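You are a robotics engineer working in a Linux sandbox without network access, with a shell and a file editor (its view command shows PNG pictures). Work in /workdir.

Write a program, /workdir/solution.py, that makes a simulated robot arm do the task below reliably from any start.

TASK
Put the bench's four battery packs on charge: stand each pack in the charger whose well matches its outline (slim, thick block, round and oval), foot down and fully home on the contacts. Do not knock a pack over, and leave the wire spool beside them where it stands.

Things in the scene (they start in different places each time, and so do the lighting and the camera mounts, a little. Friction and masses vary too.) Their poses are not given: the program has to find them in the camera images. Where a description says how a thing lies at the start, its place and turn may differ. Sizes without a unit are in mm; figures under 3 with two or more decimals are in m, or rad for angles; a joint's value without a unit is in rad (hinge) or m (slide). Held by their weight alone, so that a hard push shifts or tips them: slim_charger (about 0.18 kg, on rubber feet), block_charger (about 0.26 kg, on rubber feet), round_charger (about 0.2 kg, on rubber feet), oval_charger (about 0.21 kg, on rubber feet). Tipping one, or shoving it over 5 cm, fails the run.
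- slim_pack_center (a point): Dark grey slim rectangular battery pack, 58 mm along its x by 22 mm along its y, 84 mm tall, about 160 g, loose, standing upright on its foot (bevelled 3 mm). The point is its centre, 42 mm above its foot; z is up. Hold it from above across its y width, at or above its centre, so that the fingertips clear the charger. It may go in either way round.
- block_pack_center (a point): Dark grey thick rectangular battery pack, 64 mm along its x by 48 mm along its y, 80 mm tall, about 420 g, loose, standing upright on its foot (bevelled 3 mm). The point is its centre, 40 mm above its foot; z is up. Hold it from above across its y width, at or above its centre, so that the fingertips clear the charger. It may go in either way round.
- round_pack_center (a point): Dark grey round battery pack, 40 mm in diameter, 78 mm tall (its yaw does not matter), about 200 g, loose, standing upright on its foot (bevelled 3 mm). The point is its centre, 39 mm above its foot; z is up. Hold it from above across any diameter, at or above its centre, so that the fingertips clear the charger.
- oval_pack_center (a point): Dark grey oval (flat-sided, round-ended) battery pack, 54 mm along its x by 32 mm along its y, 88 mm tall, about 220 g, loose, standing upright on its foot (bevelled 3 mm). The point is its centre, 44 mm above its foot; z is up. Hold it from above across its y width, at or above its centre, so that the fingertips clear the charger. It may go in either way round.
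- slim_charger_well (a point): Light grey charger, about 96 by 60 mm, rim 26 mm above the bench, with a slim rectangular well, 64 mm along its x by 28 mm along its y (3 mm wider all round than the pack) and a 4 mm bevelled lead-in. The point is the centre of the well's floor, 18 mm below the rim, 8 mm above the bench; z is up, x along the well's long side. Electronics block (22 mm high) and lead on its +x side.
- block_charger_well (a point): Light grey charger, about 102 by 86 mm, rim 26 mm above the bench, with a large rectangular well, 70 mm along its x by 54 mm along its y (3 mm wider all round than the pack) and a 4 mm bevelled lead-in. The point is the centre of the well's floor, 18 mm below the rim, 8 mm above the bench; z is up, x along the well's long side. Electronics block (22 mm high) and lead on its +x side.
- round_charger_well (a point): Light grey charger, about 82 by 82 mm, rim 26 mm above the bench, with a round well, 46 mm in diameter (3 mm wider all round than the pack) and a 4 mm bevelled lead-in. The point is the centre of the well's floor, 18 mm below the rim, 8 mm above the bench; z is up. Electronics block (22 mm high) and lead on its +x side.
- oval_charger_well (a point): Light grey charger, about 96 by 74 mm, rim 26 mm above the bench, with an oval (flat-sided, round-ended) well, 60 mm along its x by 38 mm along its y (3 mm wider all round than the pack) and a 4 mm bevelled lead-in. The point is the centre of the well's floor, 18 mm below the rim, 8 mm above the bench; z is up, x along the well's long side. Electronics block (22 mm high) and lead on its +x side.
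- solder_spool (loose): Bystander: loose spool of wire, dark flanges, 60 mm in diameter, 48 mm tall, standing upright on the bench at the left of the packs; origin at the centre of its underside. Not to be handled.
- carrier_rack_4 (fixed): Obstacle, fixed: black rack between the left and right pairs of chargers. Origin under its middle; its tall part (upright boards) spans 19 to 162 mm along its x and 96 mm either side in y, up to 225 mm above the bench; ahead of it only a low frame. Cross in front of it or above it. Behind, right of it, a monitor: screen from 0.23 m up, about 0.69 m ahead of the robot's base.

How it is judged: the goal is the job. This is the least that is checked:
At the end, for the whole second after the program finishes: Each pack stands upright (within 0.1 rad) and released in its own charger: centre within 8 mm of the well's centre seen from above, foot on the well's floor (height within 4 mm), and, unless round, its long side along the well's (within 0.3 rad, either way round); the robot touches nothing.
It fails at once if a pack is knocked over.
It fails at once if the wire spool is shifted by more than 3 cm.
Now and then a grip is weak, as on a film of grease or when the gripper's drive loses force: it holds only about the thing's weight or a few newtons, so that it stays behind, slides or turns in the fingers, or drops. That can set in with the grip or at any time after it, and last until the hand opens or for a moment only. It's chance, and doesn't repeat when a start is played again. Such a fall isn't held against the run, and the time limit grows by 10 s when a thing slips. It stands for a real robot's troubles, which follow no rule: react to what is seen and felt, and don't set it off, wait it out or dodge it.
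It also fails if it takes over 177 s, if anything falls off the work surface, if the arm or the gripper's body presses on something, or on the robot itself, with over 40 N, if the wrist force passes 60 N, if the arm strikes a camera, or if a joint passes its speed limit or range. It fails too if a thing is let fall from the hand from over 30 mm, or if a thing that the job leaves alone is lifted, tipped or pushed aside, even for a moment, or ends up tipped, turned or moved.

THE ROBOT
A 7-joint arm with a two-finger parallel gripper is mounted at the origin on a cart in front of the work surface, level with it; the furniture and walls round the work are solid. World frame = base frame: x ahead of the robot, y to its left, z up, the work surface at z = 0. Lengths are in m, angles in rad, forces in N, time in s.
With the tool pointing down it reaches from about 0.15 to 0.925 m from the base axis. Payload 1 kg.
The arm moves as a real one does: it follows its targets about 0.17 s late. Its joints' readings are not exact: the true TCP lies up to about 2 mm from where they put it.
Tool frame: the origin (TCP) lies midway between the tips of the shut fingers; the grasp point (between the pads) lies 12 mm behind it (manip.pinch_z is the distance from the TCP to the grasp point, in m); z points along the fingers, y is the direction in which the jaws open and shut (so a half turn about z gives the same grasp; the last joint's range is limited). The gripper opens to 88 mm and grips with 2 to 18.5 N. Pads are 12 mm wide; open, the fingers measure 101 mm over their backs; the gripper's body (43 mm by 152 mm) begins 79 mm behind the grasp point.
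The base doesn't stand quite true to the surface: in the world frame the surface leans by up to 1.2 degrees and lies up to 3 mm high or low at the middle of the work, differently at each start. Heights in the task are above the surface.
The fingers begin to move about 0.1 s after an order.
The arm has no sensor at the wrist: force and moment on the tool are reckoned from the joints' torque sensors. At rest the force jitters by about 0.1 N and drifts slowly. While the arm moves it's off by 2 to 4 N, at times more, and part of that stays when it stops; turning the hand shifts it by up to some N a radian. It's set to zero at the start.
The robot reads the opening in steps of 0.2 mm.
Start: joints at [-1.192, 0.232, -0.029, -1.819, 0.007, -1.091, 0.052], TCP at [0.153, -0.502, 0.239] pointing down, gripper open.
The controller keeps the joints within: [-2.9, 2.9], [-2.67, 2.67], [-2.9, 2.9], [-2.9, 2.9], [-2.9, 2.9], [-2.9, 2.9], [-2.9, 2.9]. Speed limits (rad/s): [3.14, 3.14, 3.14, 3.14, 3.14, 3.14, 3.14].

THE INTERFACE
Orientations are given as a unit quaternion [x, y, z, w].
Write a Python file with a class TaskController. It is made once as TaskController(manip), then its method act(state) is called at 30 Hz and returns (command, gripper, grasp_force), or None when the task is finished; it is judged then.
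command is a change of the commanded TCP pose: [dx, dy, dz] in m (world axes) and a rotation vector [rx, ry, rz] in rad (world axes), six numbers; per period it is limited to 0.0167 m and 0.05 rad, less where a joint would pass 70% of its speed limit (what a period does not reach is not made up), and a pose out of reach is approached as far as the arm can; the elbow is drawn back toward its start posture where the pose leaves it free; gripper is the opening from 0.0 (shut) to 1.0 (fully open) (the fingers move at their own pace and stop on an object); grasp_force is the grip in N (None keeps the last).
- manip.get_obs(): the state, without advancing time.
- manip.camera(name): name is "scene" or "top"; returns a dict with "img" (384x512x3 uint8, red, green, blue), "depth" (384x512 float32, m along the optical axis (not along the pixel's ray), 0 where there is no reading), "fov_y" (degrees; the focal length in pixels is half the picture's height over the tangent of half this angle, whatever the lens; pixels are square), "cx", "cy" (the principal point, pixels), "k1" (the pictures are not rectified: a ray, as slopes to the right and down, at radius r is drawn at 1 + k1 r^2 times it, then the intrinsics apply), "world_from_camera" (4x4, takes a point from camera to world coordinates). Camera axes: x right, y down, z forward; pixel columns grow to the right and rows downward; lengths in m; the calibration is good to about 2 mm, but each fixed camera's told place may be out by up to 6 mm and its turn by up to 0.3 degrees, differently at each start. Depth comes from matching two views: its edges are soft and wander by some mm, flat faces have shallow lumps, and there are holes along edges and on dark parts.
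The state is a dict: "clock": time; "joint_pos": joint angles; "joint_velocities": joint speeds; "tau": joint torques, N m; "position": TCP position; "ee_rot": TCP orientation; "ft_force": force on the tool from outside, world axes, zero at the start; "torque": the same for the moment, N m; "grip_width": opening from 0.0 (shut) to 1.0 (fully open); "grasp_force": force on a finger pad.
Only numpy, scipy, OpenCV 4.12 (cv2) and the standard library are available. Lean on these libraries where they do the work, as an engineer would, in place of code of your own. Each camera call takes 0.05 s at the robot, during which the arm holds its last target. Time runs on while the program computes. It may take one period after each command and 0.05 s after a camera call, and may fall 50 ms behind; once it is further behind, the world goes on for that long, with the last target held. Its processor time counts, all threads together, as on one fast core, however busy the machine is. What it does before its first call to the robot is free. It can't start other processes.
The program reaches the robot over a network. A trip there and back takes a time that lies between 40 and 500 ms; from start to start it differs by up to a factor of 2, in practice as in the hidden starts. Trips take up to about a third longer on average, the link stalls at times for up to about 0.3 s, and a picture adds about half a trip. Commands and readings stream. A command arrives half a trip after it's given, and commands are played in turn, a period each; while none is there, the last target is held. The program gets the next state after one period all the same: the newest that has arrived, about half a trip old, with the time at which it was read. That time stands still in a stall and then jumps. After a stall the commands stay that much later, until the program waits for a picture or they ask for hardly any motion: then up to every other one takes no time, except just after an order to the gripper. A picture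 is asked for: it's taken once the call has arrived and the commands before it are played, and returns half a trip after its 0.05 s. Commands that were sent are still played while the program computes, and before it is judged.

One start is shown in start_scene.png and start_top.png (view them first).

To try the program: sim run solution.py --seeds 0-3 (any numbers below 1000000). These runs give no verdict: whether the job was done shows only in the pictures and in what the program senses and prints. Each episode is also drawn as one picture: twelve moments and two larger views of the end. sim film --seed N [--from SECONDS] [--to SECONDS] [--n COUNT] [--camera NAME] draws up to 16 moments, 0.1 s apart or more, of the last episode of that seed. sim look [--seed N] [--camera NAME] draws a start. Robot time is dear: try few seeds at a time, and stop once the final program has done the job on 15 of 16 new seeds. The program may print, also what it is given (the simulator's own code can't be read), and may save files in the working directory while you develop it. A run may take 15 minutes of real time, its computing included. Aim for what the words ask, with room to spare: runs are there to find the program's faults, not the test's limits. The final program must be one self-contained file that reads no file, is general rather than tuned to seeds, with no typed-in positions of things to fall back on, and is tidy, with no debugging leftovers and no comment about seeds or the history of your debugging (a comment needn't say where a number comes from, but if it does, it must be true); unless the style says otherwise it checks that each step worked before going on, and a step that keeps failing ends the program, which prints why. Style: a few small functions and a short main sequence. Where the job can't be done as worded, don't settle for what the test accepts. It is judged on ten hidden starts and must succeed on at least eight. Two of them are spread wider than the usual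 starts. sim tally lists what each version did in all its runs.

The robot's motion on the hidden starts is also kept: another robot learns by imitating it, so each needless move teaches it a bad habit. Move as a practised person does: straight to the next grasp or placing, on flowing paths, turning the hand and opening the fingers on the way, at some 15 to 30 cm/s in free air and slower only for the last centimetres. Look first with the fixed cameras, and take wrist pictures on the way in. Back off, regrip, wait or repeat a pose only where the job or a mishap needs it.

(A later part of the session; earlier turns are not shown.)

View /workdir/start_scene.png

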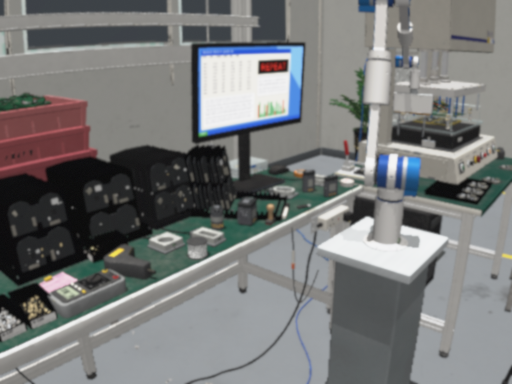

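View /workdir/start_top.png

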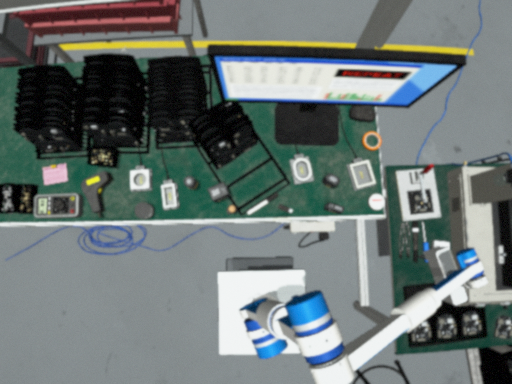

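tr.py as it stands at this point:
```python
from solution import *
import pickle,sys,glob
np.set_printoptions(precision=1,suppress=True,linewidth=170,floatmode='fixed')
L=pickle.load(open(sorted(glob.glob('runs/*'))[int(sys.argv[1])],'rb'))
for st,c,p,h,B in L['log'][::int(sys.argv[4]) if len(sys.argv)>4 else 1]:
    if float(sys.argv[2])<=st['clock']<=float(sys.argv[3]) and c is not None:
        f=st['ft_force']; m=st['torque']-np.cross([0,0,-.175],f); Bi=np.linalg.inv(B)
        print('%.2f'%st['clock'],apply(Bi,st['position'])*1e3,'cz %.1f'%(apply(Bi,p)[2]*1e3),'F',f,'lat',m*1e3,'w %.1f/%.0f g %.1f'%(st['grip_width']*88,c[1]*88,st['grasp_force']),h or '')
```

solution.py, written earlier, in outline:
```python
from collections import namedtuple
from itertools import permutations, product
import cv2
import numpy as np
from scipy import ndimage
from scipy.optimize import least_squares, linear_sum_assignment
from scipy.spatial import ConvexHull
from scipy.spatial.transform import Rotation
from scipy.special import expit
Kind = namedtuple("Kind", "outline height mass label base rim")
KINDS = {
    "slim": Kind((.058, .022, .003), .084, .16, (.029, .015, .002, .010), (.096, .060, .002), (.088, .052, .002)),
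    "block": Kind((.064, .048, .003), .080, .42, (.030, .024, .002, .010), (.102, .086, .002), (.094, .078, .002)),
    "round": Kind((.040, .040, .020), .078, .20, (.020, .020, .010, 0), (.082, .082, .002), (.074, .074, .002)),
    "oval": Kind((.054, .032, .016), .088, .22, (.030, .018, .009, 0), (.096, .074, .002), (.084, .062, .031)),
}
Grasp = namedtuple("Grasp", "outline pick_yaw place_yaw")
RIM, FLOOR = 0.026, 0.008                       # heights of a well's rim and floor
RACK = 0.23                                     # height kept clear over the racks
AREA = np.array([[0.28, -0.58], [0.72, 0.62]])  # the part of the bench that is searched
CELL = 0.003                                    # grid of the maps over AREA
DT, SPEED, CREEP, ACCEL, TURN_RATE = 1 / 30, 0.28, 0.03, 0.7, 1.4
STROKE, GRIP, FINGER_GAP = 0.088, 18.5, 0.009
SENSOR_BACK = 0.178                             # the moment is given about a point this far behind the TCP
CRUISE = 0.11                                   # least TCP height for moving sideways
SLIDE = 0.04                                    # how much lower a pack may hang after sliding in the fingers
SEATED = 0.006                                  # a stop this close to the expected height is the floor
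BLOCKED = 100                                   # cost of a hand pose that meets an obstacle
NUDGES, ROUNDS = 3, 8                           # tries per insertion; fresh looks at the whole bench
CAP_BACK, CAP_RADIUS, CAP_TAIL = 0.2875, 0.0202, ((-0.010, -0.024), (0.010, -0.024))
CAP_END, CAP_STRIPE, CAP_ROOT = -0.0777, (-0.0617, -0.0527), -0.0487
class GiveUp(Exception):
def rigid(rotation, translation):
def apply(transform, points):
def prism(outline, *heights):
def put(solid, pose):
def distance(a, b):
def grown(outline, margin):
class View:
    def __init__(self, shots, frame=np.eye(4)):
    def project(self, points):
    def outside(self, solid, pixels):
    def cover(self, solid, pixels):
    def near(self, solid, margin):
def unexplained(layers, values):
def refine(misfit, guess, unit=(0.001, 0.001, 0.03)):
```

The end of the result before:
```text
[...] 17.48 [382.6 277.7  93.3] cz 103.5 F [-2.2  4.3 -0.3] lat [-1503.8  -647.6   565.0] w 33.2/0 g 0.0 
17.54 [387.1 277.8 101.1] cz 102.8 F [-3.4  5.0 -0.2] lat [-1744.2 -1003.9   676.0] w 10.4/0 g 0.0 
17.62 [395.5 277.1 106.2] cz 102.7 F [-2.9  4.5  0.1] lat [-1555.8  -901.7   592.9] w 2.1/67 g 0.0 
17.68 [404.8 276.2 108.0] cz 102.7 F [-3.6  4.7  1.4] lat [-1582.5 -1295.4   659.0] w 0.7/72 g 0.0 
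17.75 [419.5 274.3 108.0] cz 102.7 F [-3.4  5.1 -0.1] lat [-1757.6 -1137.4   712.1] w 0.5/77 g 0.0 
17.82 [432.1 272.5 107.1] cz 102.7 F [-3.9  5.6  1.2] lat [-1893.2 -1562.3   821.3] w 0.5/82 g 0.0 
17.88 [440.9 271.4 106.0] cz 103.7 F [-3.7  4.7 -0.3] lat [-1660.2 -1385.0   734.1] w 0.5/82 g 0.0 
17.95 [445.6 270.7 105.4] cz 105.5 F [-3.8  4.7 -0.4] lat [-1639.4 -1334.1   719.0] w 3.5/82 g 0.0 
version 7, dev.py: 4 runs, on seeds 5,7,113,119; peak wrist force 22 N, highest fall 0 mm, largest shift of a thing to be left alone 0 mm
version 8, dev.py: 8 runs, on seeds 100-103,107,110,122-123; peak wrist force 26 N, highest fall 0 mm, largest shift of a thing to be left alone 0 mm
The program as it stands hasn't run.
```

```bash
cd /workdir; cat > ct.py <<'E'
from solution import *
import pickle,glob,sys
np.set_printoptions(precision=1,suppress=True,linewidth=190)
for f in sorted(glob.glob('runs/*'))[int(sys.argv[1]):]:
    L=pickle.load(open(f,'rb')); log=L['log']; v=View([s[1] for s in L['shots'][:2]],L['seen']); C=find_chargers(v,{}); P,_=find_packs(View(L['final'],L['seen']),C)
    W=np.array([np.r_[s['ft_force'],s['torque']] for s,*_ in log]); g=np.array([s['grasp_force'] for s,*_ in log]); w=np.array([s['grip_width'] for s,*_ in log])*88
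    print(f,'weak',[round(log[i][0]['clock'],1) for i in range(3,len(g)-1) if g[i-1]>17>g[i] and log[i][1] is not None and log[i][1][1]==0],{n:round(np.degrees((P[n][2]-C[n][2]))) for n in P if n!='round'})
    last=-99
    for i in range(20,len(log)-6):
        s,c,p,_,B=log[i]; q=apply(np.linalg.inv(B),s['position']); n=min(C,key=lambda n:distance(C[n],q))
        if W[i,2]-np.median(W[i-12:i-3,2])>8 and i>last+25 and distance(C[n],q)<.02 and q[2]>KINDS[n].height/2+.004+.007:
            last=i; d=W[i+1:i+5].mean(0)-np.median(W[i-7:i-3],0); t=(np.array([-d[4],d[3]])-(.178+q[2]-.017)*d[:2])/d[2]
            print('   ',n,round(s['clock'],1),'w',w[i].round(1),'touch',put(np.r_[t,0],(0,0,-C[n][2]))[:2]*1e3,'tcp-well',put(np.r_[q[:2]-C[n][:2],0],(0,0,-C[n][2]))[:2]*1e3,'final',put(np.r_[P[n][:2]-C[n][:2],0],(0,0,-C[n][2]))[:2]*1e3,'wellyaw',round(np.degrees(C[n][2])),C[n][:2]*100)
E
python3 ct.py 7
```

```text
runs/r007_265777.pkl weak [] {'slim': -2, 'block': -1, 'oval': 9}
runs/r008_254222.pkl weak [] {'slim': 2, 'block': 0, 'oval': -8}
    oval 27.3 w 31.8 touch [ -2.1 -13.9] tcp-well [ 0.5 -0.4] final [0.6 2.4] wellyaw -2 [ 50.8 -36.4]
runs/r009_251996.pkl weak [] {'slim': 2, 'block': 1, 'oval': 11}
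    oval 15.0 w 32.0 touch [21.7 30. ] tcp-well [ 0.9 -0.1] final [-2.6 -3.1] wellyaw 3 [47.9 43.2]
runs/r010_293411.pkl weak [] {'slim': 1, 'block': -2, 'oval': -4}
runs/r011_282609.pkl weak [] {'slim': 8, 'block': -6, 'oval': 8}
runs/r012_231231.pkl weak [35.1] {'slim': -1, 'block': -1, 'oval': -14}
    oval 18.2 w 31.8 touch [  7.4 -17.7] tcp-well [ 0.4 -0.3] final [-4.9  0.7] wellyaw 12 [ 46.2 -33.3]
    oval 19.3 w 31.8 touch [  4.7 -21.4] tcp-well [-1.2 -0.1] final [-4.9  0.7] wellyaw 12 [ 46.2 -33.3]
runs/r013_261032.pkl weak [9.3] {'slim': 0, 'block': 1, 'oval': 15}
runs/r014_250837.pkl weak [13.2, 21.9] {'slim': 1, 'block': 3, 'oval': 8}
    block 39.5 w 63.8 touch [84.9  7.9] tcp-well [ 1.2 -0.6] final [ 1.2 -0.6] wellyaw -4 [ 55.8 -33.9]
runs/r015_262589.pkl weak [] {'slim': 2, 'block': 1, 'oval': 3}
runs/r016_229183.pkl weak [16.8] {'slim': 1, 'block': 2, 'oval': 21}
runs/r017_249095.pkl weak [] {'slim': 7, 'block': 3, 'oval': -6}
    oval 5.9 w 32.0 touch [55.5  2.6] tcp-well [ 0.4 -0.7] final [0.6 0.6] wellyaw -5 [ 51.3 -36.4]
runs/r018_271136.pkl weak [26.7] {'slim': 1, 'block': 3, 'oval': 15}
```

```bash
cd /workdir; python3 tr.py 12 34.6 36.7 3| cut -c1-110; echo; python3 tr.py 18 26.4 27.8 2| cut -c1-110; cat > v5.py <<'E'
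from solution import *
import pickle,glob
np.set_printoptions(precision=2,suppress=True,linewidth=190)
T={n:[] for n in KINDS}
for f in sorted(glob.glob('starts/*')):
    sh,o=pickle.load(open(f,'rb')); B=bench_frame(View(sh)); v=View(sh,B); C=find_chargers(v,{})
    for n,p in C.items():
        x,y=np.meshgrid(np.arange(-22,23)*1e-3,np.arange(-16,17)*1e-3); P=put(np.dstack([x,y,x*0+FLOOR+.001]),p)
        im=cv2.remap(v.img,v.project(P).astype('f4'),None,cv2.INTER_CUBIC); g=im[...,0]-im[...,2]; g=np.maximum(g-.3*g.max(),0)
        T[n].append(np.r_[p[1],((P*g[...,None]).sum((0,1))/g.sum())[:2]*1e3-p[:2]*1e3])
for n,t in T.items():
    t=np.array(t)
    for m in(t[:,0]>0,t[:,0]<0): print(n,t[m].mean(0),t[m].std(0))
ims=[]
for f in sorted(glob.glob('runs/*'))[7:]:
    L=pickle.load(open(f,'rb')); C=find_chargers(View([s[1] for s in L['shots'][:2]],L['seen']),{}); v=View(L['final'],L['seen']); col=[]
    for n in('oval','slim','block'):
        x,y=np.meshgrid(np.arange(-80,80)*5e-4,np.arange(-100,100)*5e-4)
        im=cv2.remap(v.img,v.project(put(np.dstack([-y,-x,x*0+FLOOR+KINDS[n].height-.001]),C[n])).astype('f4'),None,cv2.INTER_CUBIC)
        im=np.uint8(np.clip(im*1.8,0,255))[...,::-1].copy(); cv2.polylines(im,[np.int32(prism(KINDS[n].outline,0)[:,1::-1]/5e-4+[80,100])],True,(0,0,255)); im[100,::4]=im[::4,80]=(0,0,255); col.append(im)
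    ims.append(np.vstack(col))
cv2.imwrite('a.png',np.hstack(ims))
E
python3 v5.py
```

View /workdir/a.png

```text
34.61 [510.7 -24.8 115.9] cz 118.0 F [-1.7 -1.8 -1.3] lat [ 474.9 -536.4 -457.6] w 39.4/0 g 18.5 
34.72 [519.6 -53.3 117.2] cz 111.2 F [-2.0 -1.4 -1.3] lat [ 358.8 -601.3 -374.0] w 39.4/0 g 18.5 
34.83 [528.4 -81.8 118.4] cz 95.9 F [-2.1 -3.0 -2.5] lat [ 833.0 -368.1 -733.8] w 39.4/0 g 18.5 
34.92 [ 535.9 -106.1  119.3] cz 80.5 F [-2.6 -1.1 -1.1] lat [ 225.3 -785.2 -266.3] w 39.4/0 g 18.5 
35.02 [ 541.9 -125.7  118.1] cz 72.2 F [-1.0 -2.3 -0.3] lat [ 505.0 -515.1 -470.8] w 39.4/0 g 18.5 
35.12 [ 545.1 -139.0  111.7] cz 68.4 F [-1.7 -2.3 -0.7] lat [ 503.2 -482.0 -431.1] w 39.4/0 g 16.5 
35.23 [ 547.7 -144.4   97.3] cz 65.4 F [-1.7 -1.8 -0.9] lat [ 418.7 -621.0 -409.4] w 39.3/0 g 18.5 
35.33 [ 547.8 -144.7   83.1] cz 62.4 F [-2.3 -2.0 -1.6] lat [ 512.7 -705.5 -522.8] w 39.3/0 g 18.5 
35.43 [ 547.3 -144.5   74.0] cz 59.4 F [-1.5 -2.3 -1.5] lat [ 611.7 -494.3 -584.6] w 39.3/0 g 18.5 
35.52 [ 547.7 -144.7   69.7] cz 56.4 F [-1.9 -2.6 -1.1] lat [ 680.9 -656.2 -646.0] w 39.3/0 g 18.5 
35.63 [ 548.1 -144.9   66.4] cz 53.4 F [-1.9 -2.2 -1.7] lat [ 576.0 -519.3 -545.8] w 39.3/0 g 18.5 
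35.73 [ 548.1 -145.1   63.3] cz 50.9 F [-2.3 -1.9 -1.0] lat [ 479.9 -762.1 -505.3] w 39.3/0 g 18.5 
35.83 [ 548.0 -145.2   60.5] cz 49.1 F [-1.9 -1.5 -1.4] lat [ 414.1 -556.5 -424.1] w 39.3/0 g 18.5 
35.93 [ 547.9 -145.2   57.1] cz 47.8 F [-1.9 -0.7 -1.4] lat [ 168.2 -562.6 -223.6] w 39.3/0 g 18.5 
36.02 [ 547.9 -145.3   54.6] cz 46.8 F [-2.2 -1.2 -1.2] lat [ 312.1 -686.6 -355.8] w 39.3/0 g 18.5 
36.13 [ 547.8 -145.3   51.6] cz 45.8 F [-1.4 -1.8 -0.9] lat [ 457.9 -536.6 -444.6] w 39.3/0 g 18.5 
36.23 [ 547.8 -145.3   49.8] cz 44.8 F [-1.5 -2.3 -1.1] lat [ 610.3 -527.2 -570.7] w 39.3/0 g 18.5 
36.31 [ 547.8 -145.3   48.7] cz 43.8 F [-1.4 -1.9 -1.2] lat [ 491.8 -470.8 -464.8] w 39.3/0 g 18.5 
36.42 [ 547.8 -145.3   47.5] cz 42.8 F [-1.5 -1.7 -1.2] lat [ 446.5 -498.7 -438.2] w 39.3/0 g 18.5 
36.53 [ 547.8 -145.3   46.3] cz 41.8 F [-1.9 -1.9 -0.8] lat [ 465.0 -667.9 -473.5] w 39.3/0 g 18.5 
36.63 [ 547.9 -145.4   45.7] cz 44.8 F [-2.8 -0.8  4.8] lat [ 502.5 -577.3 -425.3] w 39.3/43 g 18.5 

26.60 [425.1 345.8  39.9] cz 41.0 F [-0.9 -3.6  1.5] lat [ 872.0 -133.6 -376.2] w 21.9/0 g 18.4 
26.68 [425.2 345.8  39.9] cz 44.9 F [-0.8 -3.4  1.1] lat [ 836.6 -140.4 -373.8] w 21.9/0 g 16.1 
26.74 [425.2 345.8  39.7] cz 52.5 F [-0.7 -3.5  0.9] lat [ 861.7 -160.7 -376.8] w 21.9/0 g 14.2 
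26.81 [425.1 345.8  39.6] cz 63.3 F [-0.6 -3.5  0.8] lat [ 852.4 -155.6 -383.1] w 21.9/0 g 14.1 
26.88 [425.1 345.8  39.5] cz 77.1 F [-0.3 -3.2  0.1] lat [ 856.7 -138.0 -370.7] w 21.9/0 g 14.1 
26.94 [424.2 345.2  39.7] cz 90.6 F [-0.2 -3.6 -1.8] lat [ 863.1  -23.9 -344.3] w 21.9/0 g 14.1 
27.01 [423.1 344.4  42.0] cz 100.5 F [ 0.1 -3.6 -2.9] lat [ 981.5  -26.8 -417.8] w 21.9/0 g 18.5 
27.07 [422.1 343.6  47.5] cz 106.2 F [-0.8 -4.0 -2.8] lat [ 954.9  -81.1 -395.8] w 21.9/0 g 18.5 
27.14 [422.6 344.2  55.8] cz 108.9 F [-0.3 -3.3 -2.8] lat [ 812.8   33.6 -320.9] w 21.9/0 g 18.5 
27.21 [423.1 344.9  66.1] cz 109.4 F [ 0.0 -3.4 -3.2] lat [ 876.0  136.6 -317.5] w 21.9/0 g 18.5 
27.26 [423.3 345.3  75.0] cz 109.2 F [ 0.5 -3.1 -3.2] lat [ 810.0  279.4 -287.3] w 21.9/0 g 18.5 
27.34 [423.6 345.0  89.5] cz 109.0 F [-0.2 -2.7 -2.6] lat [ 765.1  101.6 -293.4] w 21.9/0 g 18.5 
27.41 [424.4 342.0  98.6] cz 108.7 F [ 0.1 -2.8 -2.4] lat [ 789.2  162.1 -324.0] w 21.9/0 g 18.5 
27.47 [425.9 336.9 104.3] cz 108.4 F [-0.4 -3.2 -2.1] lat [ 889.6   34.0 -369.1] w 21.9/0 g 18.5 
27.54 [427.9 326.0 108.4] cz 108.1 F [ 0.8 -2.6 -2.2] lat [ 762.8  284.4 -273.3] w 21.9/0 g 18.5 
27.61 [429.0 311.8 109.4] cz 107.8 F [-0.9 -2.4 -2.8] lat [ 679.6  -58.2 -279.0] w 21.9/0 g 18.5 
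27.67 [430.4 297.1 109.4] cz 107.6 F [-0.1 -3.2 -2.9] lat [ 847.9  130.4 -299.6] w 21.9/0 g 18.5 
27.73 [432.3 279.1 109.3] cz 107.3 F [-0.7 -2.9 -2.6] lat [ 761.7  -62.0 -315.1] w 21.9/0 g 18.5 
slim [ 0.4  -0.52 -0.87] [0.09 1.01 0.43]
slim [-0.26 -1.38  0.37] [0.1  1.   0.81]
block [ 0.37 -1.01 -1.27] [0.08 1.   0.45]
block [-0.29 -0.05  0.5 ] [0.1  1.96 0.74]
round [ 0.3  -0.54 -0.88] [0.07 0.96 0.31]
round [-0.24 -1.12  0.69] [0.11 1.19 0.99]
oval [ 0.38 -0.92 -1.73] [0.08 1.04 0.76]
oval [-0.24 -1.89  1.15] [0.08 0.61 0.68]
```

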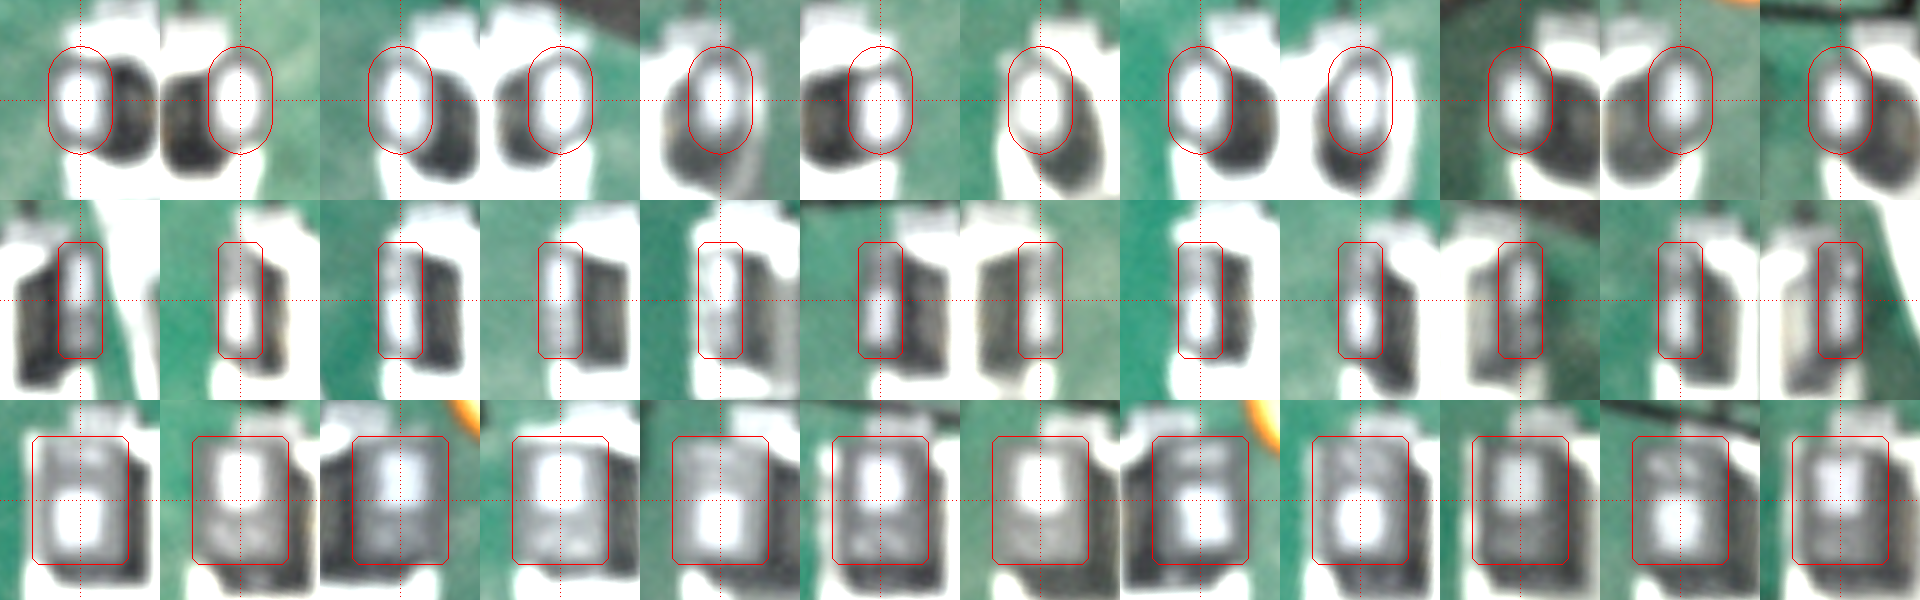

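```bash
cd /workdir; cat > v6.py <<'E'
from solution import *
import pickle,glob
from multiprocessing import Pool
np.set_printoptions(precision=2,suppress=True,linewidth=190)
D=[]
for f in sorted(glob.glob('starts/*')):
    sh,o=pickle.load(open(f,'rb')); B=bench_frame(View(sh)); v=View(sh,B); C=find_chargers(v,{})
    for n,p in C.items():
        x,y=np.meshgrid(np.arange(-22,23)*1e-3,np.arange(-16,17)*1e-3); P=put(np.dstack([x,y,x*0+FLOOR+.0005]),p)
        im=cv2.remap(v.img,v.project(P).astype('f4'),None,cv2.INTER_CUBIC); g=im[...,0]-im[...,2]; g=np.maximum(g-.3*g.max(),0)
        D.append((v,n,p,((P*g[...,None]).sum((0,1))/g.sum())[:2]))
def one(a):
    i,(dr,mouth,db,hb,floor,blk)=a; v,n,p,gold=D[i]; k=KINDS[n]
    rim=grown(k.rim,dr)
    Ls=[prism(grown(k.base,db),.002,hb),prism(rim,RIM),prism(grown(k.outline,mouth),RIM),prism(rim,hb,RIM)]
    fl=prism(grown(k.outline,.003),FLOOR)
    px,at=v.near(put(prism((.104,.088,.002),0,RIM),p),2); grey=v.img[at][:,0 if blk else 2]; grey=grey/np.percentile(grey,95)
    def mis(t):
        c=[v.cover(put(l,t),px) for l in Ls]
        if floor: c.append(c[2]*v.cover(put(fl,t),px))
        return unexplained([np.ones(len(px))]+c,grey)
    q,c=refine(mis,p); return np.r_[(gold-q[:2])*[1e3,1e3*np.sign(p[1])],c*1e3]
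with Pool(4) as pool:
  for G in [(0,.006,0,.008,0,0),(0,.006,0,.008,1,0),(0,.006,0,.008,1,1),(.001,.006,0,.008,1,0),(.002,.006,0,.008,1,0),(-.001,.006,0,.008,1,0),(0,.005,0,.008,1,0),(0,.007,0,.008,1,0),(0,.006,-.001,.008,1,0),(0,.006,.001,.008,1,0),(0,.006,0,.012,1,0)]:
    R=np.array(pool.map(one,[(i,G) for i in range(len(D))])); print(G,*[f"{n}{R[[d[1]==n for d in D]].mean(0)}" for n in KINDS])
E
OMP_NUM_THREADS=1 python3 v6.py
```

```text
(0, 0.006, 0, 0.008, 0, 0) slim[-0.87 -0.5   1.42] block[-0.52 -0.82  1.43] round[-0.84 -0.65  1.34] oval[-1.24 -1.37  1.34]
(0, 0.006, 0, 0.008, 1, 0) slim[-1.22 -0.89  1.26] block[-0.57 -0.87  1.34] round[-1.04 -0.82  1.27] oval[-1.09 -1.19  1.28]
(0, 0.006, 0, 0.008, 1, 1) slim[-1.2  -0.96  1.81] block[-0.65 -0.93  1.71] round[-1.06 -0.81  1.69] oval[-1.01 -1.08  1.91]
(0.001, 0.006, 0, 0.008, 1, 0) slim[-1.12 -0.6   1.26] block[-0.42 -0.65  1.37] round[-0.83 -0.56  1.3 ] oval[-0.9  -0.91  1.17]
(0.002, 0.006, 0, 0.008, 1, 0) slim[-1.35 -0.7   1.29] block[-0.59 -0.83  1.45] round[-0.95 -0.64  1.38] oval[-0.74 -0.66  1.09]
(-0.001, 0.006, 0, 0.008, 1, 0) slim[-1.49 -1.39  1.3 ] block[-0.91 -1.33  1.37] round[-1.44 -1.28  1.28] oval[-1.23 -1.41  1.41]
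(0, 0.005, 0, 0.008, 1, 0) slim[-1.1  -0.77  1.22] block[-0.42 -0.74  1.26] round[-0.93 -0.72  1.24] oval[-1.12 -1.25  1.3 ]
(0, 0.007, 0, 0.008, 1, 0) slim[-1.37 -1.05  1.32] block[-0.78 -1.07  1.43] round[-1.21 -1.03  1.3 ] oval[-1.1  -1.19  1.29]
(0, 0.006, -0.001, 0.008, 1, 0) slim[-1.34 -1.08  1.28] block[-0.69 -1.02  1.34] round[-1.22 -1.01  1.28] oval[-1.02 -1.23  1.31]
(0, 0.006, 0.001, 0.008, 1, 0) slim[-1.11 -0.74  1.26] block[-0.48 -0.76  1.34] round[-0.94 -0.7   1.27] oval[-1.16 -1.14  1.31]
(0, 0.006, 0, 0.012, 1, 0) slim[-1.04 -0.68  1.27] block[-0.41 -0.68  1.35] round[-0.88 -0.65  1.27] oval[-0.89 -0.9   1.25]
```

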